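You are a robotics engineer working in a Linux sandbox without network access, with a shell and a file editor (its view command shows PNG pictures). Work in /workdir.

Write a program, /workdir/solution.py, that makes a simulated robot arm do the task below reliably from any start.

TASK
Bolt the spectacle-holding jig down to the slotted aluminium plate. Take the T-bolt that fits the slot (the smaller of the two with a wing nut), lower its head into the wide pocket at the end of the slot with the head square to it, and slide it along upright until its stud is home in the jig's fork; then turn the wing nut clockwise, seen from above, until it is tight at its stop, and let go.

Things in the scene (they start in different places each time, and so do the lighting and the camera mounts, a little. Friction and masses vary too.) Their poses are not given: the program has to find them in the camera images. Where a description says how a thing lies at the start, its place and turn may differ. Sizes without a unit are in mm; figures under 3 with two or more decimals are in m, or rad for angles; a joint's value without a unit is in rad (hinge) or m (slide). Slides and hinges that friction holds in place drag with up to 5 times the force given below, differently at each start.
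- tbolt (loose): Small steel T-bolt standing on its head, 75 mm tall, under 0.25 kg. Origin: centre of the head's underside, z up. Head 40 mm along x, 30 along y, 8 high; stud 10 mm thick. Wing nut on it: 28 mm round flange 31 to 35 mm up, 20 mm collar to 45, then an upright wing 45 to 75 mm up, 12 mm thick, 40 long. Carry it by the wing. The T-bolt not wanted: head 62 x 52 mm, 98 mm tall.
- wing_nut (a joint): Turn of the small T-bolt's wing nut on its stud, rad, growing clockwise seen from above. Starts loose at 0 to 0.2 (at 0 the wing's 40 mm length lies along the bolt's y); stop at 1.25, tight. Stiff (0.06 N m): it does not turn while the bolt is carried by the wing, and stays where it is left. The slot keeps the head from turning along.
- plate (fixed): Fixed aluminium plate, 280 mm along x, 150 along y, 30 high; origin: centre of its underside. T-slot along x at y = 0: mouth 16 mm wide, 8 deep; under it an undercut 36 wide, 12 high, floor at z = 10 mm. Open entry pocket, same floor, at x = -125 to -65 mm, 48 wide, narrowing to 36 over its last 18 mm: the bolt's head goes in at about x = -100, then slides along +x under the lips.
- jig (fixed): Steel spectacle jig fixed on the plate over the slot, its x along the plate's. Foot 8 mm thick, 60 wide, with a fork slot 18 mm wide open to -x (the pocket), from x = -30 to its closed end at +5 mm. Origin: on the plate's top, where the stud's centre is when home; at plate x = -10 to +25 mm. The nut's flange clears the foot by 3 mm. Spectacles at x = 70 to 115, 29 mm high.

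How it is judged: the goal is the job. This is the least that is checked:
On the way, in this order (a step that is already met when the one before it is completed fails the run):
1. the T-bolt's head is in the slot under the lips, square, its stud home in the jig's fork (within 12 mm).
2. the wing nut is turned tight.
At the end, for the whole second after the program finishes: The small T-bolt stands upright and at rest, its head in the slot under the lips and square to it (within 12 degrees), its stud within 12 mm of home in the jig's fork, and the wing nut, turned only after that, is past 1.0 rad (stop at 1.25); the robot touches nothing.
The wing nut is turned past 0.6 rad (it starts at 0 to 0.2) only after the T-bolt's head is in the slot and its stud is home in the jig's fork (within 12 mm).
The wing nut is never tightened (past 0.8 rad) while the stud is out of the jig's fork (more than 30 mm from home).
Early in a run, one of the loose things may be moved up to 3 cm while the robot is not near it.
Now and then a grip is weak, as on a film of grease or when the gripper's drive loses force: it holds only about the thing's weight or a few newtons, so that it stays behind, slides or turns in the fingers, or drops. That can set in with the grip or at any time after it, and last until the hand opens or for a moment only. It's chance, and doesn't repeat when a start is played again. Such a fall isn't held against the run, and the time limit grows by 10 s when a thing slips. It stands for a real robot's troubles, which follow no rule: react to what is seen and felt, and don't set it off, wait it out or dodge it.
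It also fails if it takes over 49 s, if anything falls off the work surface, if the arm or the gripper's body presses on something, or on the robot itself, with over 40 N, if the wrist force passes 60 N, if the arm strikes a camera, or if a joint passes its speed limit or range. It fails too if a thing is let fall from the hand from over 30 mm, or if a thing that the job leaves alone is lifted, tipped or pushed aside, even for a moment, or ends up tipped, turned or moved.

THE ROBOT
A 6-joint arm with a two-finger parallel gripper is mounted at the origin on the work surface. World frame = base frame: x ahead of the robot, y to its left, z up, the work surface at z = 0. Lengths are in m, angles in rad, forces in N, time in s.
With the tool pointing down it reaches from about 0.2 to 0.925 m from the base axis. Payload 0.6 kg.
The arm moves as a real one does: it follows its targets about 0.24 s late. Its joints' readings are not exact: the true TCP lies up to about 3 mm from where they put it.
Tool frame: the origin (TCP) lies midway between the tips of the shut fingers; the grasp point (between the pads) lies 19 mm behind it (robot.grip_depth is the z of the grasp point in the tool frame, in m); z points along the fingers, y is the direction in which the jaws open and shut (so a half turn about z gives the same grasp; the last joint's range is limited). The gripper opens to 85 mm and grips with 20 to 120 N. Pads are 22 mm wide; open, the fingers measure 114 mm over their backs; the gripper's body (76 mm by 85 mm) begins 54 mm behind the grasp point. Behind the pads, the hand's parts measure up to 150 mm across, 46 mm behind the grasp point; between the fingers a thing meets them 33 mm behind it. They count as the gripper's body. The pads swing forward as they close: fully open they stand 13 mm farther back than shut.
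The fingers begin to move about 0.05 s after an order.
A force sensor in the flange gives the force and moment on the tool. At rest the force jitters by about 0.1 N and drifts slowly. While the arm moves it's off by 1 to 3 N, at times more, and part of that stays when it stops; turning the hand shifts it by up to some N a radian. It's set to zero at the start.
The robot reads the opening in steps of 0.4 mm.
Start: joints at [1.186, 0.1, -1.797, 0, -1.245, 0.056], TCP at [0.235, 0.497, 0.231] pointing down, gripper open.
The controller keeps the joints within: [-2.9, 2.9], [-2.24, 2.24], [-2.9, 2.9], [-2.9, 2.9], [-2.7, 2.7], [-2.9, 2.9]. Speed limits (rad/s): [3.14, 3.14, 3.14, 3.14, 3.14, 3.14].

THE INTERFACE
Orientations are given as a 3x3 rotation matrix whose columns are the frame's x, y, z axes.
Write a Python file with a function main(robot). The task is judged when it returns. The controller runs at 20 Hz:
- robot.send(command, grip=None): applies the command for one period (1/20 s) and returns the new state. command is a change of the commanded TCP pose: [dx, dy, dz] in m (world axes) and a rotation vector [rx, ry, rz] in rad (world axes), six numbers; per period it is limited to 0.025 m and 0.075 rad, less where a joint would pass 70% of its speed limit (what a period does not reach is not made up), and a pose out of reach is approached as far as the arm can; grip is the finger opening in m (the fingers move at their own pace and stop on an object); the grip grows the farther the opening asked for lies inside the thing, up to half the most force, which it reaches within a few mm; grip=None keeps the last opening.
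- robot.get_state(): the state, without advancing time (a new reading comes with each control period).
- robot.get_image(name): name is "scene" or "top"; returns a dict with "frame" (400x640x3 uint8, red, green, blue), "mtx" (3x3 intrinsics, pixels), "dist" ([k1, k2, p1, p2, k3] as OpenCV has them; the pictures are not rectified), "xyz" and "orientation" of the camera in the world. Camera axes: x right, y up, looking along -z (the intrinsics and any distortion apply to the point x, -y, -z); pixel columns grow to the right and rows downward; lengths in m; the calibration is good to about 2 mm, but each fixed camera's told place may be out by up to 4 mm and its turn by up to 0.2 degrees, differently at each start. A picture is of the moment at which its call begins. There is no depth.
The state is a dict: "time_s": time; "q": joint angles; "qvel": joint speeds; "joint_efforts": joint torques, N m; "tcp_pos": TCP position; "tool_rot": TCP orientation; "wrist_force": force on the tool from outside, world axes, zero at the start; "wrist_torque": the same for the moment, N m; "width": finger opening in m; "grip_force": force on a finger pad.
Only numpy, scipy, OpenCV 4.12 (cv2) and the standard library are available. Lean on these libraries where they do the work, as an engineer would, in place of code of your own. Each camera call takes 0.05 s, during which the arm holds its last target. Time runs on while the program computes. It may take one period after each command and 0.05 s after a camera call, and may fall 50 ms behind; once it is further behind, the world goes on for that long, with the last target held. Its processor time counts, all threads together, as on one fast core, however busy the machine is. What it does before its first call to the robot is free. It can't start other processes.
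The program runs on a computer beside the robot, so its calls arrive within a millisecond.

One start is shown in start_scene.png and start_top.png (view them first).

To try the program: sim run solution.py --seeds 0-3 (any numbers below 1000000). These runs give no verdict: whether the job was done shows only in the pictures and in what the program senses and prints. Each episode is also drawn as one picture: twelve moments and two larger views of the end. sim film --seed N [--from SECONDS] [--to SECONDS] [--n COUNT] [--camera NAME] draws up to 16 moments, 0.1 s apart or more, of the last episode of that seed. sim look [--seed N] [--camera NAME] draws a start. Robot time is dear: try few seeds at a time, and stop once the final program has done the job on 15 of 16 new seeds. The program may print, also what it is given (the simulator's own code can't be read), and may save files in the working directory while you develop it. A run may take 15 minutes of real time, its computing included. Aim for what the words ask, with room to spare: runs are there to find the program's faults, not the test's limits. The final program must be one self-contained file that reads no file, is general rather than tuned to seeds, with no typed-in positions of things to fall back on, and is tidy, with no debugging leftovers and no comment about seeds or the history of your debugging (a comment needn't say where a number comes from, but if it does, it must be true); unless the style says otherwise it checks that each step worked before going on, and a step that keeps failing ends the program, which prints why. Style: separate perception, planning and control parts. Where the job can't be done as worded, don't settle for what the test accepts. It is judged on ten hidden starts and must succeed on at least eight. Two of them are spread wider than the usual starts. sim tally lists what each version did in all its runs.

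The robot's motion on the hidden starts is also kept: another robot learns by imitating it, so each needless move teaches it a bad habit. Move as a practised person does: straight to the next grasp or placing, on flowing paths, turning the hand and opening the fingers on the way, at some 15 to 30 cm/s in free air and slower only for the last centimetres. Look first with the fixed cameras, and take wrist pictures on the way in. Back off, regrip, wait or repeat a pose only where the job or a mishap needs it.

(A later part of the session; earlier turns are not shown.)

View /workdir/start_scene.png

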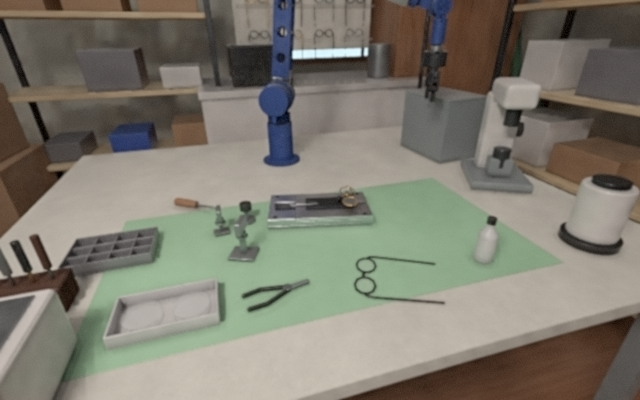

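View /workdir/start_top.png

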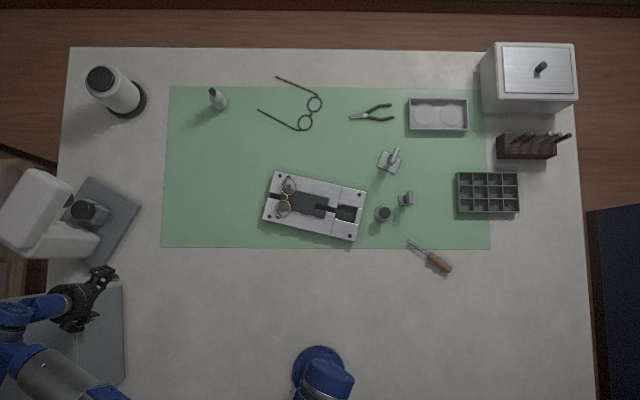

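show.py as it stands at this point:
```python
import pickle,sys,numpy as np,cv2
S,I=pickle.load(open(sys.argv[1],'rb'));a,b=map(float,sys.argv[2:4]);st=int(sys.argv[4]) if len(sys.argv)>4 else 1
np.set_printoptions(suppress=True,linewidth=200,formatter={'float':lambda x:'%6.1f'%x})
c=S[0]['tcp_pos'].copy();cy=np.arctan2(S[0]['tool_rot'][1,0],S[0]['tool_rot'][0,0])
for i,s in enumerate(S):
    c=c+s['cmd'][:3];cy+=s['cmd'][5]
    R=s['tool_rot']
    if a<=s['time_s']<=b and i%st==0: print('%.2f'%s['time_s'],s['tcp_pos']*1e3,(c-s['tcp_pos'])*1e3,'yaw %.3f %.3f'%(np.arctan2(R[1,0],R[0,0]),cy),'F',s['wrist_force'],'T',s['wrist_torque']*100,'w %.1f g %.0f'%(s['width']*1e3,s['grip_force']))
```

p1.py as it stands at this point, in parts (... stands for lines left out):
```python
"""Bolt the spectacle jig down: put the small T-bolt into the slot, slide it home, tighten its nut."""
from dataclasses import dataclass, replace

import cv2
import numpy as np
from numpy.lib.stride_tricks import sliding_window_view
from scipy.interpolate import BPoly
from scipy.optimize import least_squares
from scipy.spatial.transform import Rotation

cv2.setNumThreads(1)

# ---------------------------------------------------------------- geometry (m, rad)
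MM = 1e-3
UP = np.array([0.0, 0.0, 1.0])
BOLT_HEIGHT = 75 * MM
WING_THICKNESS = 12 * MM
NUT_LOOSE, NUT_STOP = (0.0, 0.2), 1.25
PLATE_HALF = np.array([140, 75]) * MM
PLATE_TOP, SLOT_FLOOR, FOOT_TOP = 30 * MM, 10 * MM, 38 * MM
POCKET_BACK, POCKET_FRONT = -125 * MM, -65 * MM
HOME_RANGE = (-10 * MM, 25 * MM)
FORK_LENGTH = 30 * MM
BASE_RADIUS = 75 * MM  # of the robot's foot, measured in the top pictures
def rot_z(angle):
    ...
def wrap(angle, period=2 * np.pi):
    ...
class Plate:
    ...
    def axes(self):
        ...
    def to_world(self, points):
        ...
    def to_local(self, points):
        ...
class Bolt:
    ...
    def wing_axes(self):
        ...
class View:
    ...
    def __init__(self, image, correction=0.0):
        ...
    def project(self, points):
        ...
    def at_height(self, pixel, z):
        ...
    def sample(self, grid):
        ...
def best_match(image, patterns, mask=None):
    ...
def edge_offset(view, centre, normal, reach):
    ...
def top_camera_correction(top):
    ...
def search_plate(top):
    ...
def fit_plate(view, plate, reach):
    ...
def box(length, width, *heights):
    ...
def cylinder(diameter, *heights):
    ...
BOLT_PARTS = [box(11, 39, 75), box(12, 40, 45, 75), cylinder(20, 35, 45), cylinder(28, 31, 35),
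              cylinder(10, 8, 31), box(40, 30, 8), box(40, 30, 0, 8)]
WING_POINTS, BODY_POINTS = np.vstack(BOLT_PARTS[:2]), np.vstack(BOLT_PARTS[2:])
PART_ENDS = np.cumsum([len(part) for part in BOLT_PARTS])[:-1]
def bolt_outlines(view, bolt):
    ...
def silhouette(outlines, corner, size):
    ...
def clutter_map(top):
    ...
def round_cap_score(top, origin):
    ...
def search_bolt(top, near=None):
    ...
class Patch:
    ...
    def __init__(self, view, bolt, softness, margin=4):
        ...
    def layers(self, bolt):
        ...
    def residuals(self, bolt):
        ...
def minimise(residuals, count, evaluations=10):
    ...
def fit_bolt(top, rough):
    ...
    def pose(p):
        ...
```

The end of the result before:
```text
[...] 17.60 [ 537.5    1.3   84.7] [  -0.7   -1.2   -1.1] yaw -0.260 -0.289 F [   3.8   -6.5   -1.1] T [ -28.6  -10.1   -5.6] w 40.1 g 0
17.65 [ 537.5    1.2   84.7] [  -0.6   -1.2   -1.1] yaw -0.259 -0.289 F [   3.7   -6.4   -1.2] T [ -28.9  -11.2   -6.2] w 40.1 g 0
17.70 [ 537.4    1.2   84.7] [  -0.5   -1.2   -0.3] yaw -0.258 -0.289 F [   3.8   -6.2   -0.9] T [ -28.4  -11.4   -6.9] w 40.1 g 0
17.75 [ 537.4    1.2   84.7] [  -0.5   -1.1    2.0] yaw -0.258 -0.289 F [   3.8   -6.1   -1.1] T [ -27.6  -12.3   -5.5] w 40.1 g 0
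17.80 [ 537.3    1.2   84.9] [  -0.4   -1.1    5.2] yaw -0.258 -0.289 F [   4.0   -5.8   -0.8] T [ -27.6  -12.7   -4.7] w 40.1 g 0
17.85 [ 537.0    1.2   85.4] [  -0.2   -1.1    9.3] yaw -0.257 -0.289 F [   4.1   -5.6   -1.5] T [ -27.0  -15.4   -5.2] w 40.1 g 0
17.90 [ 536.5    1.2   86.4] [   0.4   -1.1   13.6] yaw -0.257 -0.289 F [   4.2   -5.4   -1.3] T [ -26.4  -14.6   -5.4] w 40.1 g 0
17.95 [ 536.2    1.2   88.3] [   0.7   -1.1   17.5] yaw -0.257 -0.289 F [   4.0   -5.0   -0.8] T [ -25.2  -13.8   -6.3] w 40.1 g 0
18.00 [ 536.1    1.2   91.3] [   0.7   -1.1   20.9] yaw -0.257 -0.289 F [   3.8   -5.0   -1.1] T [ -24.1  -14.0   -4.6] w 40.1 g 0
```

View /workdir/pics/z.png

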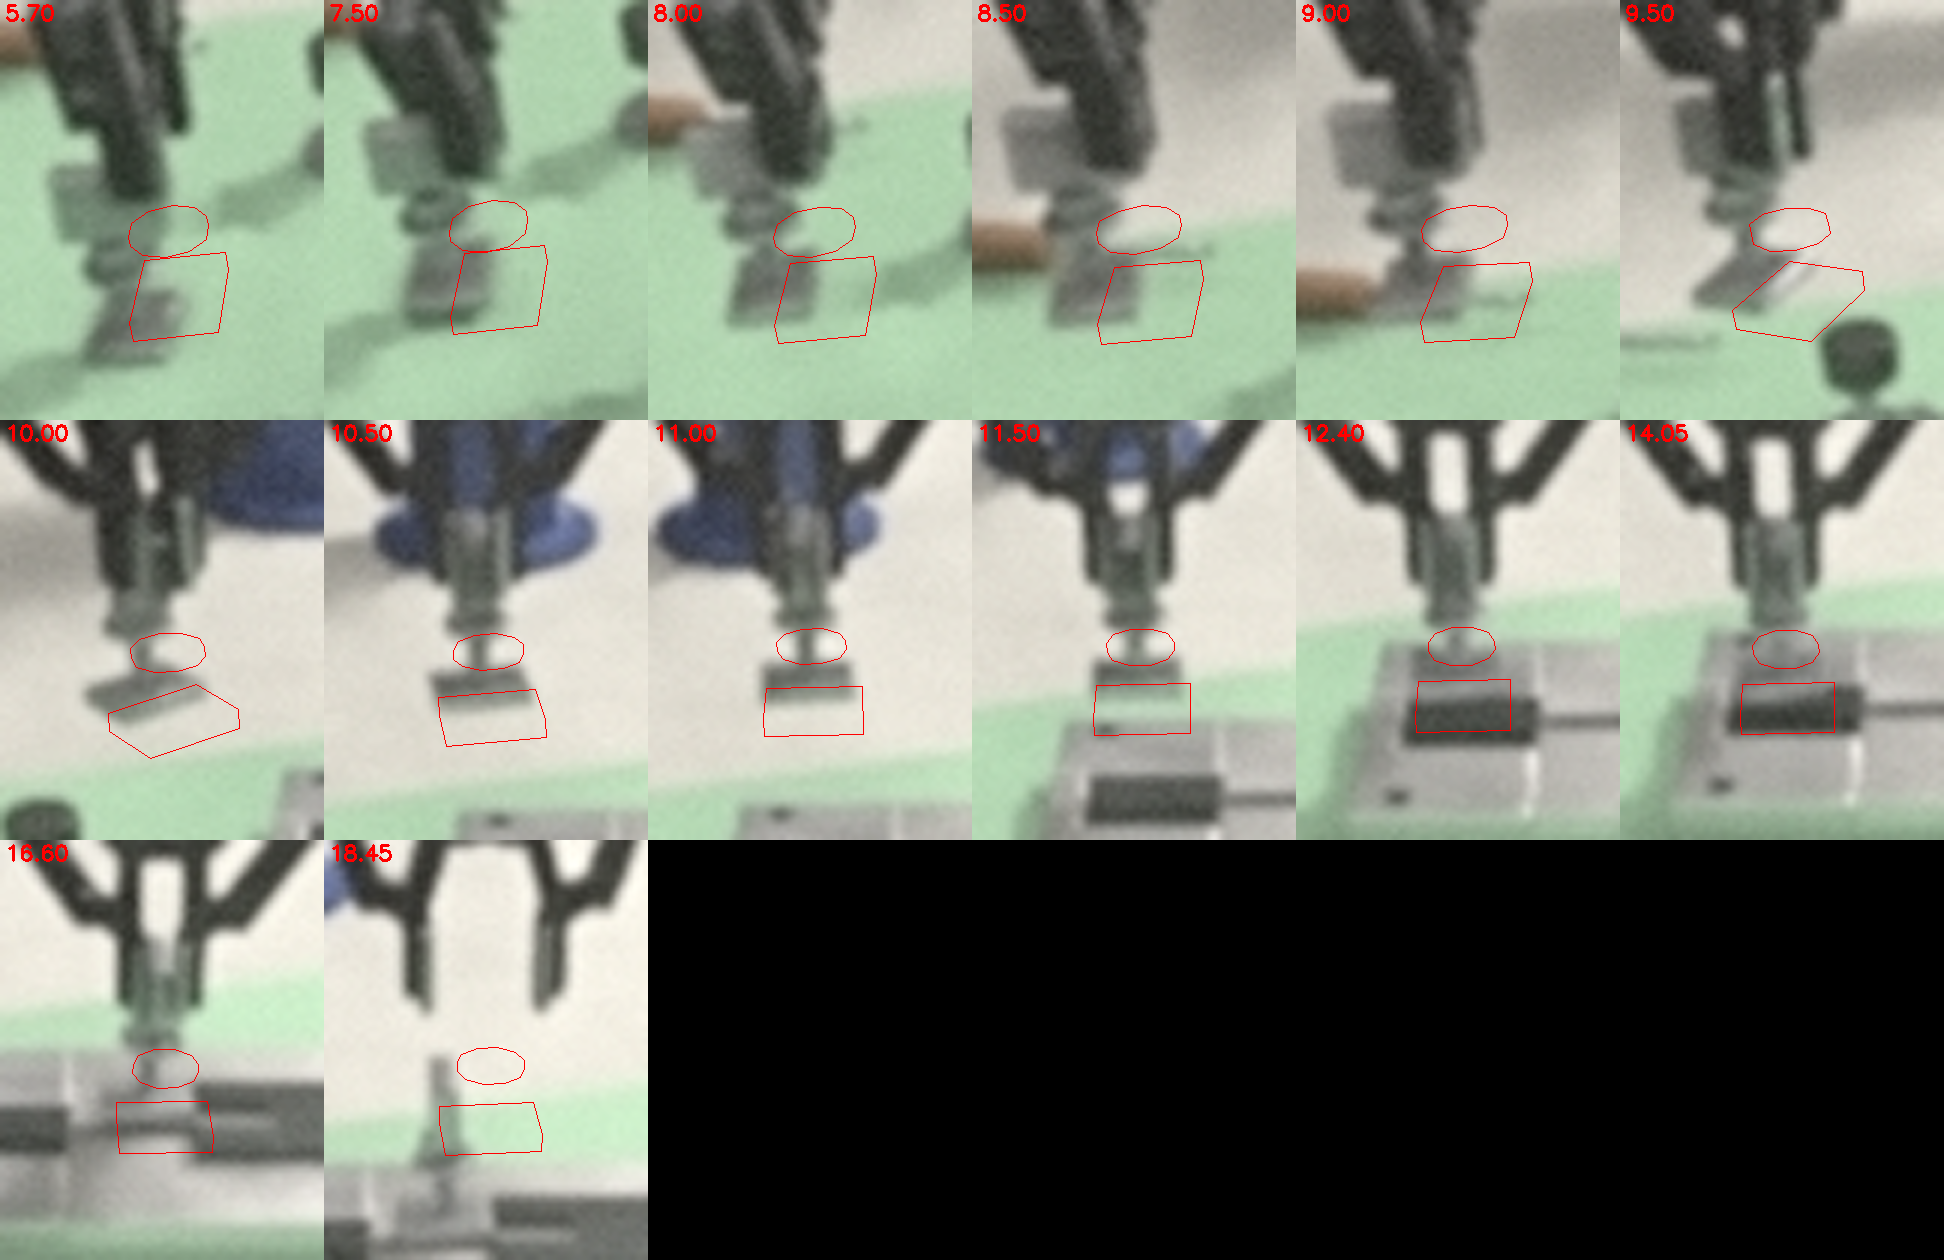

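```bash
cd /workdir; python3 - <<'E'
s=open('p1.py').read()
import re
s=re.sub(r'\n +if DBG is not None.*','',s).replace('DBG=None\n','\n')
s=s.replace('from scipy.interpolate import BPoly','from scipy.interpolate import BSpline').replace('from dataclasses','from collections import deque\nfrom dataclasses')
open('p1.py','w').write(s)
E
cat > p2.py <<'E'


def locate_plate(top):
    score, plate = search_plate(top)
    for reach in (12 * MM, 7 * MM, 5 * MM):
        plate, error = fit_plate(top, plate, reach)
    return plate if score > 0.7 and error < 1.5 * MM else None


def locate_bolt(top, near=None):
    score, rough = search_bolt(top, near)
    print('bolt score',score)
    return fit_bolt(top, rough) if score > 0.8 else None


def has_moved(before, after, bolt):
    """Whether the bolt's head and flange show at another place in the later scene picture."""
    centre = tuple(np.round(before.project(bolt.origin + 15 * MM * UP)))
    play = 14
    pattern = cv2.getRectSubPix(before.luma, (25, 23), centre)
    around = cv2.getRectSubPix(after.luma, (25 + 2 * play, 23 + 2 * play), centre)
    stayed = best_match(around[play:-play, play:-play], [pattern])[0]
    best, _, at = best_match(around, [pattern])
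    print('scene check %.2f %.2f'%(stayed,best),at-play)
    return best - stayed > 0.1


def free_room(top, plate, bolt):
    """A function that gives the level distance from points to the nearest tall thing on the mat."""
    clutter, _ = clutter_map(top)
    slab = plate.to_world(box(*(2 * PLATE_HALF / MM + 16), 0, 60))
    for outline in (top.project(slab), np.vstack(bolt_outlines(top, bolt))):
        hull = cv2.convexHull(np.round(outline).astype(np.int32))
        cv2.polylines(cv2.fillConvexPoly(clutter, hull, 0), [hull], True, 0, 5)
    distance = cv2.distanceTransform((clutter < 0.4).astype(np.uint8), cv2.DIST_L2, 5)
    pixel_size = (top.pos[2] - 0.08) / top.mtx[0, 0]

    def room(points):
        pixels = np.float32([top.project(points * [1, 1, 0] + z * UP) for z in (0.05, 0.095)])
        return cv2.remap(distance, pixels, None, cv2.INTER_LINEAR).min(0) * pixel_size

    return room


# ---------------------------------------------------------------- planning

PERIOD = 0.05
FREE_SPEED, ACCELERATION, TURN_RATE = 0.28, 0.6, 1.2
GRASP_HEIGHT = 49 * MM  # finger tips above the head's underside: just clear of the nut's collar
OPENING = 40 * MM
CLEAR_HEIGHT = 0.125  # above the tallest loose thing
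CARRY_HEIGHT = 0.060  # of the head: it clears the plate even if the wing has slid in the fingers
ENTRY_X = -99 * MM


def spline(points, count=300):
    """Smooth curve from the first point to the last, rounding the corners in between."""
    degree = min(2, len(points) - 1)
    legs = np.linalg.norm(np.diff(points, axis=0), axis=1)
    inner = np.linspace(0, 1, len(legs) - degree + 2)
    knots = np.concatenate([np.zeros(degree), inner, np.ones(degree)])
    return BSpline(knots, np.array(points), degree)(np.linspace(0, 1, count))


class Trajectory:
    """A timed move along a spline. `zones` lists (distance from the end, speed from there on);
    the hand turns to `rot_to` between the distances `turn_margins` from the start and the end."""

    def __init__(self, points, rot_from, rot_to, speed=FREE_SPEED, zones=(), start_speed=0.0,
                 end_speed=0.0, turn_margins=(0.0, 0.0)):
        self.points = spline(points)
        steps = np.diff(self.points, axis=0)
        lengths = np.linalg.norm(steps, axis=1) + 1e-9
        along = np.concatenate([[0], np.cumsum(lengths)])
        first, last = np.minimum(turn_margins, 0.3 * along[-1])
        share = np.clip((along - first) / (along[-1] - first - last), 0, 1)
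        self.turned = share * share * (3 - 2 * share)
        self.rot_from, self.turn = rot_from, Rotation.from_matrix(rot_to @ rot_from.T).as_rotvec()

        ds = np.gradient(along)
        bend = np.linalg.norm(np.diff(steps / lengths[:, None], axis=0), axis=1) / ds[1:-1]
        turning = np.linalg.norm(self.turn) * np.gradient(self.turned) / ds
        limit = np.minimum(speed, TURN_RATE / (turning + 1e-6))
        limit[1:-1] = np.minimum(limit[1:-1], np.sqrt(1.5 * ACCELERATION / (bend + 1e-6)))
        for distance, slow in zones:
            limit = np.where(along[-1] - along < distance, np.minimum(limit, slow), limit)
        limit[0], limit[-1] = start_speed, end_speed
        reachable = limit ** 2 + 2 * ACCELERATION * abs(along[:, None] - along)
        self.speeds = np.sqrt(reachable.min(1))
        self.times = np.concatenate([[0], np.cumsum(2 * lengths / (self.speeds[1:] + self.speeds[:-1]))])
        self.duration = self.times[-1]

    def pose(self, time):
        pos = np.array([np.interp(time, self.times, axis) for axis in self.points.T])
        turn = Rotation.from_rotvec(self.turn * np.interp(time, self.times, self.turned))
        return pos, turn.as_matrix() @ self.rot_from


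def heading(rot):
    return np.arctan2(rot[1, 0], rot[0, 0])


def hand_down(yaw):
    return rot_z(yaw) @ np.diag([1.0, -1.0, -1.0])


def wrist_angle(yaw, point):
    """Last joint's angle with the hand pointing down at `point` with its x axis at `yaw`."""
    return wrap(np.arctan2(point[1], point[0]) - yaw)


def entry_yaw(plate, nut):
    """Of the two hand yaws that set the head square, the one that leaves room to tighten the nut."""
    yaws = plate.yaw - nut + np.array([0.5, -0.5]) * np.pi
    return min(yaws, key=lambda yaw: abs(wrist_angle(yaw, plate.origin) + NUT_STOP / 2))


def grasp_yaw(bolt, plate, rot_now, pos_now):
    """Of the two hand yaws that grip the wing, the one with the least turning before and after."""
    start = wrist_angle(heading(rot_now), pos_now)
    end = wrist_angle(entry_yaw(plate, bolt.nut), plate.origin)

    def effort(yaw):
        angle = wrist_angle(yaw, bolt.origin)
        return 0.5 * abs(angle - start) + abs(angle - end) + 10 * (abs(angle) > 2.7)

    return min(heading(bolt.wing_axes) + np.array([0.5, -0.5]) * np.pi, key=effort)


def plan_reach(pos, rot, velocity, bolt, yaw):
    """Over the other things to above the wing, then straight down round it."""
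    goal = bolt.origin + GRASP_HEIGHT * UP
    above = np.append(goal[:2], CLEAR_HEIGHT + 0.012)
    away = (pos - above) * [1, 1, 0]
    distance = np.linalg.norm(away)
    lead_in = above + away * min(0.5, 0.07 / distance) + (pos[2] - above[2]) * UP * min(0.5, 0.07 / distance)
    speed = np.linalg.norm(velocity)
    points = [pos, lead_in, above, goal + 0.035 * UP, goal]
    if speed > 0.02:
        points.insert(1, pos + velocity / speed * 0.2 * distance)
    return Trajectory(points, rot, hand_down(yaw), zones=[(0.04, 0.09)], start_speed=speed,
                      turn_margins=(0.0, 0.09))


def plan_carry(pos, rot, goal, rot_goal, hold, room):
    """Up, round (or else over) the things in the way and down to `goal`, where contact is expected.
    `hold` is the height of the finger tips above the bolt's underside."""
    level = (goal - pos) * [1, 1, 0]
    side = np.cross(UP, level) / np.linalg.norm(level)

    def route(bulge, height):
        up, down = (np.append(end[:2], height + hold) for end in (pos, goal))
        first, second = (up + share * level + bulge * side for share in (0.33, 0.67))
        return [pos, pos + 0.4 * (up - pos), up, first, second, down, goal + 0.035 * UP, goal]

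    needed = min(0.045, room(pos[None])[0] - 3 * MM)
    detours = [bulge for bulge in sorted(np.arange(-4, 5) * 0.02, key=abs)
               if abs(bulge) < 0.4 * np.linalg.norm(level)
               and room(spline(route(bulge, CARRY_HEIGHT), 60)).min() > max(needed, 0.035)]
    points = route(detours[0], CARRY_HEIGHT) if detours else route(0.0, CLEAR_HEIGHT)
    print('detours',detours[:1],needed)
    return Trajectory(points, rot, rot_goal, speed=0.25, zones=[(0.035, 0.045), (0.009, 0.02)],
                      end_speed=0.02, turn_margins=(0.02, 0.05))


# ---------------------------------------------------------------- control

class Mishap(Exception):
    """A step went wrong in a way that another try may mend."""


class GiveUp(Exception):
    """The job cannot go on."""


class Arm:
    """Sends absolute targets to the robot and keeps what it senses."""

    def __init__(self, robot):
        self.robot = robot
        self.state = robot.get_state()
        self.target, self.target_rot = self.pos.copy(), self.rot.copy()
        self.velocity = np.zeros(3)
        self.wrenches = deque([np.zeros(6)] * 10, maxlen=10)

    @property
    def pos(self):
        return np.asarray(self.state["tcp_pos"])

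    @property
    def rot(self):
        return np.asarray(self.state["tool_rot"])

    @property
    def wrench(self):
        return self.wrenches[-1]

    @property
    def baseline(self):
        """The wrench of a moment ago: the sensor's drift is slow, a contact is sudden."""
        return np.median(list(self.wrenches)[:6], axis=0)

    @property
    def push(self):
        return (self.wrench - self.baseline)[:3]

    @property
    def empty(self):
        return self.state["width"] < 0.5 * WING_THICKNESS

    @property
    def firm(self):
        return abs(self.state["width"] - WING_THICKNESS) < 3.5 * MM and self.state["grip_force"] > 25

    def step(self, pos=None, rot=None, grip=None):
        move = np.zeros(3) if pos is None else pos - self.target
        turn = np.zeros(3) if rot is None else Rotation.from_matrix(rot @ self.target_rot.T).as_rotvec()
        move = move * min(1.0, 0.024 / (np.linalg.norm(move) + 1e-9))
        turn = turn * min(1.0, 0.074 / (np.linalg.norm(turn) + 1e-9))
        self.state = self.robot.send(np.concatenate([move, turn]), grip)
        self.target = self.target + move
        self.target_rot = Rotation.from_rotvec(turn).as_matrix() @ self.target_rot
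        self.velocity = move / PERIOD
        self.wrenches.append(np.concatenate([self.state["wrist_force"], self.state["wrist_torque"]]))

    def follow(self, trajectory, grip=None):
        """Run a trajectory, yielding after each period; time lost to a picture is made up gently."""
        time, late = 0.0, 0.0
        while time < trajectory.duration:
            extra = min(late, 0.4 * PERIOD)
            time, before = time + PERIOD + extra, self.state["time_s"]
            self.step(*trajectory.pose(time), grip)
            late = min(late - extra + self.state["time_s"] - before - PERIOD, 2 * PERIOD)
            yield

    def move(self, points, rot=None, grip=None, **timing):
        rot = self.target_rot if rot is None else rot
        return self.follow(Trajectory([self.target, *points], self.target_rot, rot, **timing), grip)

    def go(self, points, rot=None, grip=None, **timing):
        for _ in self.move(points, rot, grip, **timing):
            pass

    def wait(self, seconds, grip=None):
        for _ in range(round(seconds / PERIOD)):
            self.step(grip=grip)
            yield

    def settle(self, tolerance=2 * MM):
        for _ in self.wait(0.6):
            if np.linalg.norm(self.pos - self.target) < tolerance:
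                break

    def halt(self, offset=0.0):
        """Take the target back to where the hand is, which ends any pressing."""
        goal = self.pos + offset
        self.step(goal)
        while np.linalg.norm(goal - self.target) > 0.1 * MM:
            self.step(goal)

    def close(self):
        for _ in self.wait(0.7, grip=0.0):
            if self.empty or self.state["grip_force"] > 45:
                break
        self.step()

    def open(self):
        for _ in self.wait(0.6, grip=OPENING):
            if self.state["width"] > OPENING - 10 * MM:
                break


class Job:
    """The steps of the job, each with its check."""

    def __init__(self, robot):
        self.robot, self.arm = robot, Arm(robot)
        image = robot.get_image("top")
        self.correction = top_camera_correction(View(image))
        self.first_look = top = View(image, self.correction)
        self.plate, self.bolt = locate_plate(top), locate_bolt(top)
        if self.plate is None or self.bolt is None:
            raise GiveUp("the plate or the small T-bolt is not in the top picture")
        self.room = free_room(top, self.plate, self.bolt)
        self.hold = GRASP_HEIGHT

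    def look(self, camera):
        return View(self.robot.get_image(camera), self.correction if camera == "top" else 0.0)

    def distance_to_bolt(self):
        return np.linalg.norm((self.arm.pos - self.bolt.origin)[:2])

    def reach(self):
        arm = self.arm
        yaw = grasp_yaw(self.bolt, self.plate, arm.target_rot, arm.target)
        return arm.follow(plan_reach(arm.target, arm.target_rot, arm.velocity, self.bolt, yaw), OPENING)

    def pick(self):
        """Reach for the wing, looking again on the way in case the bolt has been moved, and grip it."""
        arm, motion = self.arm, self.reach()
        for _ in motion:
            if self.distance_to_bolt() < 0.215:
                break
        before = self.look("scene")
        next(motion); next(motion)
        seen = locate_bolt(self.look("top"), self.bolt.origin)
        if seen is None:
            raise Mishap("the bolt is out of sight")
        shift = np.linalg.norm(seen.origin - self.bolt.origin)
        print('late look',arm.state['time_s'],seen.origin-self.bolt.origin,heading(seen.axes)-heading(self.bolt.axes),seen.nut,self.bolt.nut)
        if shift > 1.5 * MM:
            self.bolt = seen
            motion = self.reach()
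        for _ in motion:
            if self.distance_to_bolt() < 0.02:
                break
        has_moved(before, self.look("scene"), self.bolt)
        for _ in motion:
            if arm.push[2] > 6:
                arm.halt(3 * MM * UP)
                raise Mishap("the fingers met something above the wing")
        arm.settle(3 * MM)
        arm.close()
        self.hold = arm.pos[2] - self.bolt.origin[2]
        if not arm.firm:
            raise Mishap("no firm grip on the wing")

    def lower_into_pocket(self):
        arm, plate = self.arm, self.plate
        floor = plate.to_world([ENTRY_X, 0, SLOT_FLOOR + self.hold])
        yaw = entry_yaw(plate, self.bolt.nut)
        yaw += 0.03 * np.sign(wrap(yaw - heading(arm.rot)))
        path = plan_carry(arm.target, arm.target_rot, floor - 6 * MM * UP, hand_down(yaw), self.hold, self.room)
        start = arm.pos
        for _ in chain(arm.follow(path), arm.wait(0.4)):
            if arm.empty:
                raise Mishap("the bolt slipped from the fingers")
            if np.linalg.norm(arm.pos - floor) < 0.04 and arm.push[2] > 3:
                break
        else:
            raise Mishap("no floor")
        print('floor',arm.state['time_s'],(arm.pos-floor)*1e3,wrap(heading(arm.rot)-entry_yaw(plate, self.bolt.nut)))
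        self.zero = arm.baseline
        early = arm.pos[2] - floor[2]
        arm.step(np.append(arm.target[:2], arm.pos[2] + 1.0 * MM))
        if early > 4 * MM:
            raise Mishap("met the rim")

    def slide_home(self):
        arm, plate = self.arm, self.plate
        forward, side = plate.axes.T[:2]
        start = arm.target
        end = start + forward * (plate.home + 9 * MM - plate.to_local(start)[0])
        path = Trajectory([start, end], arm.target_rot, arm.target_rot, speed=0.07, zones=[(0.016, 0.018)])
        give = np.zeros(3)
        for time in np.arange(PERIOD, path.duration + 0.4, PERIOD):
            arm.step(path.pose(time)[0] + give)
            force = (arm.wrench - self.zero)[:3]
            across = force - forward * (force @ forward)
            give += 0.08 * MM * (across - np.clip(across, -1.5, 1.5))
            short = plate.home - plate.to_local(arm.pos)[0]
            if -force @ forward > (4 if short < 6 * MM else 10):
                break
        else:
            raise Mishap("no end")
        print('home',arm.state['time_s'],short*1e3,give*1e3,force)
        arm.step(arm.target - forward * ((arm.target - arm.pos) @ forward + 1.0 * MM))
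        if short > 6 * MM:
            raise Mishap("stuck")

    def tighten(self):
        arm = self.arm
        start = heading(arm.rot)
        rate, expected = 0.0, NUT_STOP - self.bolt.nut
        for _ in range(100):
            lead = wrap(start - heading(arm.target_rot))
            rate = min(rate + 0.2, np.clip(0.4 + 2.5 * (expected + 0.1 - lead), 0.4, 1.1))
            arm.step(rot=rot_z(-rate * PERIOD) @ arm.target_rot)
            torque = (arm.wrench - self.zero)[5]
            turned = wrap(start - heading(arm.rot))
            if torque > 0.65 or lead > 1.9:
                break
        print('tight',arm.state['time_s'],turned,expected,torque,arm.state['width'])
        arm.step(rot=arm.rot); arm.step(rot=arm.rot)

    def let_go(self):
        self.arm.open()
        self.arm.go([self.arm.target + 0.07 * UP], speed=0.2)
        self.arm.settle(5 * MM)

    def run(self):
        self.pick()
        self.lower_into_pocket()
        self.slide_home()
        self.tighten()
        self.let_go()


def main(robot):
    try:
        Job(robot).run()
    except (GiveUp, Mishap) as reason:
        print("Stopped:", reason)
E
sed -i 's/^from dataclasses import dataclass, replace/&\nfrom itertools import chain/' p1.py
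cat p1.py p2.py log.py > dev.py; sim run dev.py --seeds 0-3
```

```text
seed 0: ran (15.57 s, 0.07 s of it while the program computed)
  peaks (forces smoothed over 0.04 s; joint_speed as a share of its limit): {'wrist_N': 14.01, 'joint_speed': 0.33}
  printed:
    bolt score 0.95675415
    bolt score 0.9317613
    late look 3.125 [ 0.00246787 -0.01706545  0.        ] 3.115350371115071 0.01205780269070758 0.02831683938118701
    scene check -0.07 0.97 [ 2 -8]
    detours [] 0.045
    floor 8.375 [0.67052793 0.55179689 0.33476012] 0.03013929384112446
    home 10.975 -4.142831658505226 [-0.09688553  0.          1.91845173] [-1.19451878 -6.38687758  0.59601448]
    tight 13.075 1.4765892745278082 1.2379421973092923 0.8832009506614272 0.010672
    LOG data/run220803028.pkl
seed 1: ran (14.22 s, 0.07 s of it while the program computed)
  peaks (forces smoothed over 0.04 s; joint_speed as a share of its limit): {'wrist_N': 9.7, 'joint_speed': 0.33}
  printed:
    bolt score 0.952721
    bolt score 0.96624035
    late look 2.375 [ 0.02243283 -0.01084932  0.        ] 0.035712385112987244 0.0 0.08589489076465924
    scene check 0.78 0.85 [ 3 -1]
    detours [np.float64(0.0)] 0.045
    floor 7.325 [ 0.3073159   0.59640325 -0.17499353] 0.03001627043569588
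    home 9.625 -3.458269529637521 [-0.13978074  0.          1.4381651 ] [ 1.7296047  -5.97703861 -0.42838453]
    tight 11.725 1.4859211807271118 1.25 0.7243265803149072 0.010672
    LOG data/run220796302.pkl
seed 2: ran (15.32 s, 0.07 s of it while the program computed)
  peaks (forces smoothed over 0.04 s; joint_speed as a share of its limit): {'wrist_N': 11.0, 'joint_speed': 0.33}
  printed:
    bolt score 0.9626841
    bolt score 0.9392591
    late look 3.0167 [0.01285848 0.01130423 0.        ] 0.040104227479615784 0.032025818852491034 0.14318634335756145
    scene check 0.99 0.99 [0 0]
    detours [np.float64(0.06)] 0.03209154946912493
    floor 8.2667 [ 0.57039389  0.65814618 -0.04450573] 0.030009006022948537
    home 10.7167 -3.319050142772284 [-1.87593542  0.          1.6503237 ] [-2.13065257 -4.99596609  0.49060738]
    tight 12.8167 1.4640101284728422 1.2179741811475089 0.9303999496205981 0.010672
    LOG data/run220803814.pkl
seed 3: ran (13.86 s, 0.11 s of it while the program computed)
  peaks (forces smoothed over 0.04 s; joint_speed as a share of its limit): {'wrist_N': 10.18, 'joint_speed': 0.33}
  printed:
    bolt score 0.9720651
    bolt score 0.9772565
    late look 2.4583 [ 0.02065212 -0.00828608  0.        ] -3.390792577828705e-05 0.2 0.2
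    scene check 1.00 1.00 [0 0]
    detours [np.float64(0.0)] 0.045
    floor 7.4083 [ 0.55194432  0.56737086 -0.27569359] -0.029869483728370838
    home 9.5583 -3.5519038701315027 [-0.04011381  0.          1.37166305] [ 0.63226275 -5.00747276  0.43440119]
    tight 11.3583 1.2372863346958143 1.05 0.8920344886831026 0.01104
    LOG data/run220798474.pkl
seed 0 drawn, picture: /workdir/pics/film_21_0.png
seed 1 drawn, picture: /workdir/pics/film_21_1.png
seed 2 drawn, picture: /workdir/pics/film_21_2.png
seed 3 drawn, picture: /workdir/pics/film_21_3.png
4 run
```

View /workdir/pics/film_21_2.png

```bash
cd /workdir; sed -i '/yaw += 0.03/d' p2.py; python3 show.py data/run220803814.pkl 7.5 14 2
cat > e2.py <<'E'

def main(robot):
    j=Job(robot); b0=j.bolt; out=[]
    for i,_ in enumerate(j.reach()):
        d=j.distance_to_bolt()
        if d<.42 and i%2==0:
            robot.get_image('top' if d>.11 and i%4==0 else 'scene')
        if j.arm.pos[2]<.11: break
    print('B0',b0.origin.tolist())
E
cat p1.py p2.py e2.py log.py > dev.py; sim run dev.py --seeds 4-11 | grep -E 'seed.*ran|LOG|B0' | tee e2.txt
```

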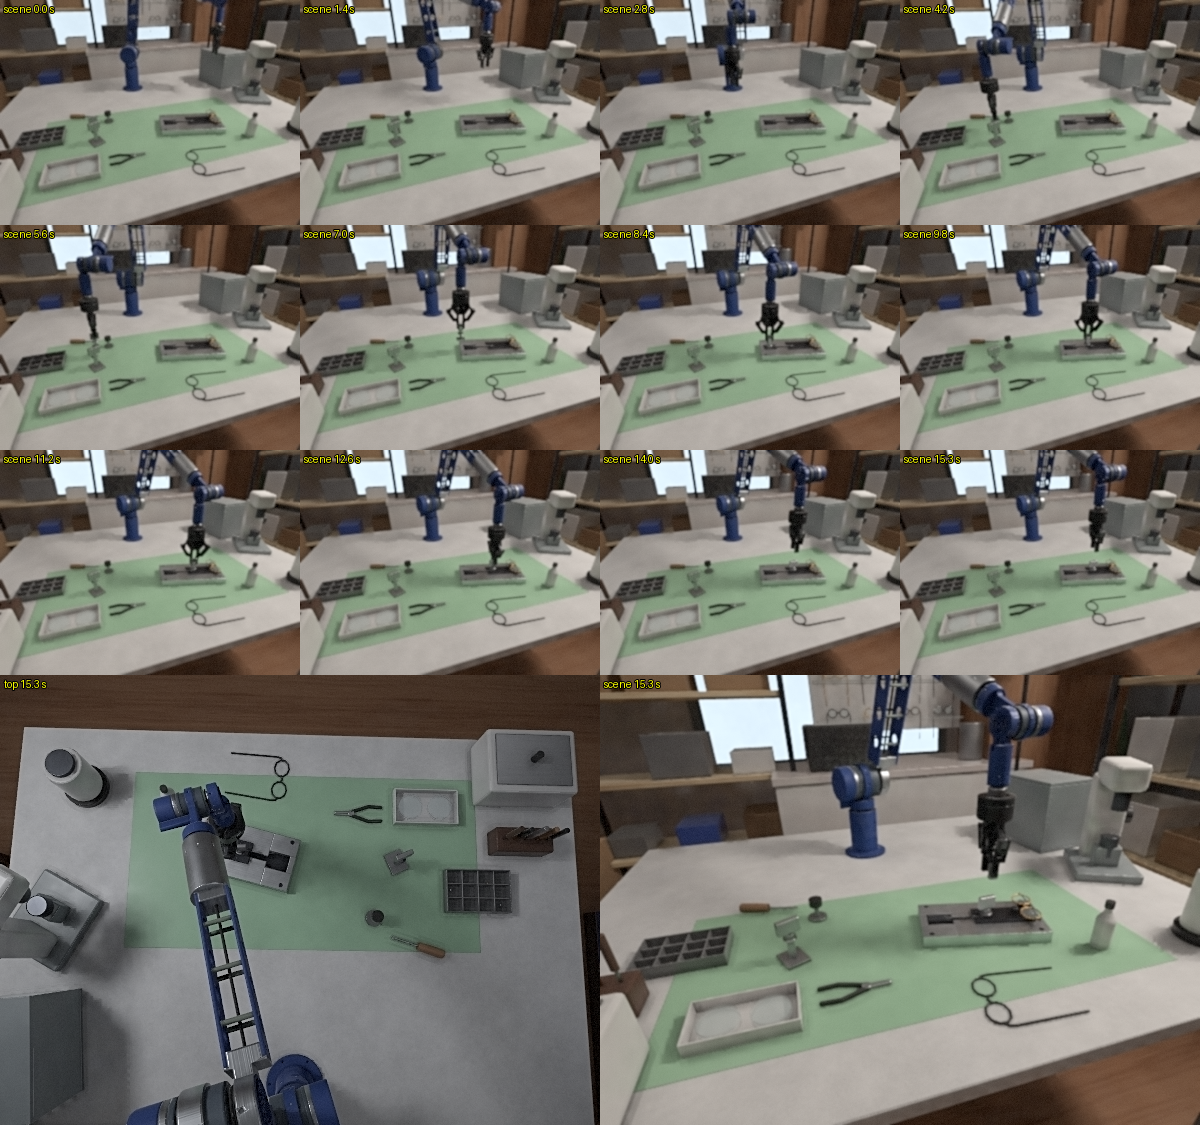

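```text
7.52 [ 590.6   53.3   88.6] [   0.5    0.5  -11.9] yaw -0.251 -0.250 F [  -1.3   -0.8   -2.0] T [   0.8   -1.2   -1.2] w 10.7 g 60
7.62 [ 591.6   53.7   84.2] [  -0.4    0.1  -12.1] yaw -0.251 -0.250 F [  -1.3   -1.3   -1.3] T [   0.8   -0.9   -1.6] w 10.7 g 60
7.72 [ 591.6   53.9   79.4] [  -0.4   -0.1  -11.8] yaw -0.250 -0.250 F [  -1.3   -0.9   -2.3] T [   0.6   -0.8   -1.2] w 10.7 g 60
7.82 [ 591.5   54.1   74.7] [  -0.4   -0.3  -11.3] yaw -0.250 -0.250 F [  -1.7   -0.7   -1.5] T [   0.9   -1.1   -2.7] w 10.7 g 60
7.92 [ 591.5   54.2   70.1] [  -0.3   -0.4   -9.0] yaw -0.250 -0.250 F [  -1.7   -1.2   -1.6] T [   0.1   -0.9   -1.4] w 10.7 g 60
8.02 [ 591.4   54.3   66.3] [  -0.2   -0.5   -7.1] yaw -0.250 -0.250 F [  -1.4   -1.1   -1.4] T [  -0.2   -0.7   -1.5] w 10.7 g 60
8.12 [ 591.4   54.4   63.4] [  -0.2   -0.6   -6.2] yaw -0.250 -0.250 F [  -1.4   -0.5   -1.3] T [   0.0   -0.2   -1.6] w 10.7 g 60
8.22 [ 591.5   54.4   61.1] [  -0.3   -0.6   -5.9] yaw -0.250 -0.250 F [  -1.6   -0.9   -1.7] T [  -0.7   -0.2   -2.0] w 10.7 g 60
8.32 [ 592.1   54.4   60.6] [  -1.0   -0.7    1.0] yaw -0.249 -0.250 F [  -4.3   -1.0   11.2] T [  -0.5   48.7   -1.5] w 10.7 g 62
8.42 [ 592.5   54.5   60.6] [  -0.7    2.2    1.8] yaw -0.249 -0.250 F [  -3.6   -1.4    7.9] T [  -7.1   36.4   -1.3] w 10.7 g 61
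8.52 [ 592.2   55.0   60.7] [   1.3    8.4    2.6] yaw -0.250 -0.250 F [  -1.1   -1.7   -0.3] T [  -6.1   -8.6   -1.8] w 10.7 g 60
8.62 [ 591.4   57.9   61.4] [   3.8   12.2    1.9] yaw -0.250 -0.250 F [  -2.1   -1.8   -2.7] T [  -1.6    3.2   -1.8] w 10.7 g 60
8.72 [ 593.2   63.1   63.0] [   3.8   13.8    0.3] yaw -0.250 -0.250 F [  -1.4   -1.4   -2.7] T [   0.4   -1.3   -1.4] w 10.7 g 60
8.82 [ 595.1   69.4   63.8] [   3.6   14.4   -0.5] yaw -0.249 -0.250 F [  -1.1   -1.8   -2.0] T [   1.3   -0.8   -1.0] w 10.7 g 60
8.92 [ 596.8   75.9   64.0] [   3.6   14.6   -0.8] yaw -0.249 -0.250 F [  -1.6   -1.4   -2.4] T [   0.7   -0.3   -0.9] w 10.7 g 60
9.02 [ 598.4   82.6   64.1] [   3.7   14.7   -0.8] yaw -0.249 -0.250 F [  -2.1   -1.5   -1.9] T [   1.3   -1.5   -2.4] w 10.7 g 60
9.12 [ 600.1   89.3   64.1] [   3.7   14.8   -0.8] yaw -0.249 -0.250 F [  -1.4   -1.2   -1.5] T [   0.2    0.0   -1.6] w 10.7 g 60
9.22 [ 601.9   96.0   64.1] [   3.6   14.9   -0.9] yaw -0.249 -0.250 F [  -1.3   -1.2   -2.9] T [   1.4   -1.1   -1.0] w 10.7 g 60
9.32 [ 603.2  102.7   64.0] [   4.1   15.0   -0.8] yaw -0.250 -0.250 F [  -2.8   -1.5   -2.1] T [  -0.5   21.3   -5.0] w 10.7 g 60
9.42 [ 604.6  109.4   63.8] [   4.4   15.0   -0.5] yaw -0.250 -0.250 F [  -3.5   -1.2   -2.0] T [   1.9   33.9   -5.8] w 10.7 g 60
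9.52 [ 606.3  116.2   63.8] [   4.3   15.0   -0.5] yaw -0.250 -0.250 F [  -3.8   -1.6   -2.2] T [   3.1   45.3   -6.2] w 10.7 g 60
9.62 [ 608.0  123.0   63.8] [   4.3   15.0   -0.6] yaw -0.250 -0.250 F [  -4.1   -1.2   -2.3] T [   2.5   56.1   -6.9] w 10.7 g 60
9.72 [ 609.8  129.8   63.9] [   4.2   15.0   -0.6] yaw -0.250 -0.250 F [  -3.6   -1.3   -1.6] T [   3.6   66.3   -7.1] w 10.7 g 60
9.82 [ 611.5  136.6   63.9] [   4.0   14.5   -0.6] yaw -0.250 -0.250 F [  -5.0   -1.4   -2.9] T [   4.3   73.3   -8.8] w 10.7 g 60
9.92 [ 613.1  143.2   63.9] [   2.7   10.2   -0.6] yaw -0.250 -0.250 F [  -5.2   -1.6   -2.4] T [   6.4   80.3   -9.8] w 10.7 g 60
10.02 [ 614.4  148.6   63.9] [   1.5    6.6   -0.7] yaw -0.249 -0.250 F [  -5.3   -0.7   -1.9] T [   6.7   82.3   -9.4] w 10.7 g 60
10.12 [ 615.3  152.3   64.0] [   0.8    4.7   -0.8] yaw -0.249 -0.250 F [  -4.5   -1.3   -2.7] T [   5.7   78.3   -8.0] w 10.7 g 60
10.22 [ 615.9  154.8   64.2] [   0.5    4.0   -0.9] yaw -0.250 -0.250 F [  -4.6   -1.1   -2.1] T [   4.4   73.7   -7.6] w 10.7 g 60
10.32 [ 616.3  156.8   64.3] [   0.3    3.7   -1.0] yaw -0.250 -0.250 F [  -4.1   -1.1   -2.7] T [   4.3   67.6   -8.1] w 10.7 g 60
10.42 [ 616.7  158.7   64.4] [   0.2    3.5   -1.1] yaw -0.250 -0.250 F [  -4.4   -1.1   -2.0] T [   3.5   60.5   -7.1] w 10.7 g 60
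10.52 [ 617.1  160.5   64.4] [   0.1    3.4   -1.2] yaw -0.250 -0.250 F [  -3.7   -1.1   -2.4] T [   2.8   52.0   -7.1] w 10.7 g 60
10.62 [ 617.5  162.2   64.5] [   0.1    3.5   -1.2] yaw -0.250 -0.250 F [  -3.4   -2.3   -2.3] T [ -27.1   48.5   -5.2] w 10.7 g 60
10.72 [ 617.5  162.6   64.3] [   0.5    4.9   -1.1] yaw -0.249 -0.250 F [  -3.8   -5.9   -1.0] T [-112.2   59.1   -5.0] w 10.7 g 60
10.82 [ 617.6  162.7   64.2] [  -1.0   -1.0   -1.0] yaw -0.250 -0.260 F [  -4.2   -8.0   -0.2] T [-145.4   69.0   -4.6] w 10.7 g 60
10.92 [ 617.6  162.6   64.2] [  -1.0   -0.8   -0.9] yaw -0.253 -0.310 F [  -4.2   -5.7   -0.8] T [ -91.3   63.2   -3.3] w 10.7 g 60
11.02 [ 617.8  162.5   63.9] [  -1.2   -0.7   -0.6] yaw -0.273 -0.400 F [  -3.4   -5.0   -1.6] T [ -78.2   37.2   -1.7] w 10.7 g 60
11.12 [ 617.8  162.5   63.9] [  -1.2   -0.7   -0.6] yaw -0.321 -0.510 F [  -3.6   -3.4   -1.9] T [ -58.7   27.6   -2.8] w 10.7 g 60
11.22 [ 617.8  162.6   64.0] [  -1.3   -0.8   -0.7] yaw -0.395 -0.620 F [  -2.8   -2.8   -1.6] T [ -46.4   22.5   -1.0] w 10.7 g 60
11.32 [ 617.2  162.8   63.8] [  -0.6   -1.0   -0.5] yaw -0.488 -0.730 F [  -6.0   -1.2   -1.3] T [   2.9   84.9    6.1] w 10.7 g 60
11.42 [ 616.8  163.0   63.6] [  -0.2   -1.3   -0.3] yaw -0.590 -0.840 F [  -4.0   -0.1   -1.4] T [  13.9   67.3   18.4] w 10.7 g 60
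11.52 [ 616.8  163.2   63.6] [  -0.2   -1.4   -0.4] yaw -0.696 -0.950 F [  -3.9    0.1   -2.7] T [  21.1   57.9   18.4] w 10.7 g 60
11.62 [ 616.9  163.3   63.6] [  -0.3   -1.6   -0.4] yaw -0.804 -1.060 F [  -3.6    0.9   -2.6] T [  26.6   47.6   19.6] w 10.7 g 60
11.72 [ 617.0  163.4   63.7] [  -0.4   -1.7   -0.4] yaw -0.914 -1.170 F [  -3.0    1.3   -1.6] T [  32.1   36.0   19.9] w 10.7 g 60
11.82 [ 617.1  163.5   63.7] [  -0.5   -1.8   -0.4] yaw -1.023 -1.280 F [  -2.9    0.7   -2.3] T [  34.8   23.8   19.3] w 10.7 g 60
11.92 [ 617.3  163.6   63.8] [  -0.7   -1.8   -0.5] yaw -1.133 -1.384 F [  -2.8    1.5   -3.0] T [  37.8   14.1   19.8] w 10.7 g 60
12.02 [ 617.4  163.6   63.8] [  -0.8   -1.9   -0.5] yaw -1.241 -1.464 F [  -2.5    1.5   -4.4] T [  41.3    1.2   19.7] w 10.7 g 60
12.12 [ 617.5  163.7   63.9] [  -0.9   -1.9   -0.6] yaw -1.339 -1.526 F [  -2.0    1.6   -5.1] T [  37.7   -6.0   19.4] w 10.7 g 60
12.22 [ 617.6  163.7   64.0] [  -1.0   -1.9   -0.7] yaw -1.422 -1.573 F [  -1.3    0.9   -4.0] T [  29.0  -10.7   21.3] w 10.7 g 60
12.32 [ 617.7  163.7   64.0] [  -1.1   -2.0   -0.8] yaw -1.490 -1.613 F [  -1.7    0.9   -4.4] T [  22.8  -18.0   20.9] w 10.7 g 60
12.42 [ 617.8  163.7   64.1] [  -1.2   -2.0   -0.8] yaw -1.545 -1.653 F [  -1.6    1.1   -4.4] T [  20.6  -21.7   20.5] w 10.7 g 60
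12.52 [ 617.9  163.7   64.1] [  -1.3   -2.0   -0.9] yaw -1.592 -1.693 F [  -1.1    0.3   -5.1] T [  18.1  -24.0   20.4] w 10.7 g 60
12.62 [ 617.9  163.7   64.2] [  -1.3   -2.0   -0.9] yaw -1.636 -1.733 F [  -1.3    0.5   -4.4] T [  13.3  -26.8   21.0] w 10.7 g 60
12.72 [ 618.0  163.7   64.2] [  -1.4   -2.0   -1.0] yaw -1.677 -1.773 F [  -1.1    0.7   -4.3] T [  11.3  -29.0   20.7] w 10.7 g 60
12.82 [ 618.0  163.5   64.3] [  -1.4   -1.8   -1.0] yaw -1.714 -1.813 F [  -2.4    1.1   -3.7] T [  11.4  -10.9   91.6] w 10.7 g 61
12.92 [ 618.0  163.4   64.3] [  -1.4   -1.6   -1.0] yaw -1.745 -1.732 F [  -2.7    0.9   -4.0] T [  12.1   -6.6  134.7] w 10.7 g 68
13.02 [ 618.0  163.3   64.5] [  -1.4   -1.6   -1.2] yaw -1.755 -1.732 F [  -1.7    0.2    0.7] T [  -0.9   -6.9   -0.8] w 16.9 g 0
13.12 [ 618.1  163.4   65.0] [  -1.5   -1.6   -1.7] yaw -1.746 -1.732 F [  -2.2    0.4   -0.1] T [  -1.3   -2.3    0.9] w 31.6 g 0
13.22 [ 617.8  163.2   65.0] [  -1.2   -1.4    1.3] yaw -1.739 -1.732 F [  -2.5    0.4   -0.3] T [  -1.5   -2.4   -0.0] w 40.1 g 0
13.32 [ 617.5  162.9   65.4] [  -0.9   -1.2    9.9] yaw -1.735 -1.732 F [  -2.1    0.9   -0.3] T [   0.2   -1.6   -0.2] w 40.1 g 0
13.42 [ 616.3  162.5   68.4] [   0.3   -0.7   21.9] yaw -1.734 -1.732 F [  -2.7    0.3   -0.9] T [   0.4   -1.9    1.2] w 40.1 g 0
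13.52 [ 616.0  162.3   76.5] [   0.6   -0.5   32.7] yaw -1.733 -1.732 F [  -2.5    0.7   -0.9] T [  -1.1   -2.1    0.4] w 40.1 g 0
13.62 [ 616.5  162.4   90.1] [   0.0   -0.6   33.1] yaw -1.732 -1.732 F [  -2.0    0.0   -0.0] T [  -0.2   -3.4   -1.1] w 40.1 g 0
13.72 [ 617.3  162.5  105.7] [  -0.7   -0.8   25.5] yaw -1.732 -1.732 F [  -2.5    0.2   -0.3] T [  -0.5   -2.7    0.2] w 40.1 g 0
13.82 [ 617.7  162.6  118.8] [  -1.1   -0.9   14.5] yaw -1.732 -1.732 F [  -2.2    0.2    0.1] T [  -0.4   -2.5   -1.0] w 40.1 g 0
13.92 [ 617.6  162.6  127.1] [  -1.0   -0.8    6.2] yaw -1.732 -1.732 F [  -1.9    0.9    0.0] T [  -0.8   -2.5    0.3] w 40.1 g 0
seed 4: ran (5.31 s, 0.06 s of it while the program computed)
    B0 [0.5585398206255863, -0.24992068439300533, 0.0]
    LOG data/run220869406.pkl
seed 5: ran (5.2 s)
    B0 [0.4859825890939867, -0.29379245026582945, 0.0]
    LOG data/run220868017.pkl
seed 6: ran (5.1 s, 0.05 s of it while the program computed)
    B0 [0.5615220574024177, -0.15320178817430125, 0.0]
    LOG data/run220868072.pkl
seed 7: ran (4.8 s)
    B0 [0.5074263645159347, -0.191477733906892, -2.220446049250313e-16]
    LOG data/run220865521.pkl
seed 8: ran (5.15 s)
    B0 [0.4691740102772992, -0.20694952422804327, 0.0]
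    LOG data/run220913573.pkl
seed 9: ran (5.39 s, 0.09 s of it while the program computed)
    B0 [0.5456489287441483, -0.3209804030316195, 0.0]
    LOG data/run220916576.pkl
seed 10: ran (4.71 s, 0.06 s of it while the program computed)
    B0 [0.416115814953027, -0.13486242554428435, 0.0]
    LOG data/run220903639.pkl
seed 11: ran (4.97 s, 0.07 s of it while the program computed)
    B0 [0.46868345123193683, -0.22689605693696288, 0.0]
    LOG data/run220912996.pkl
```

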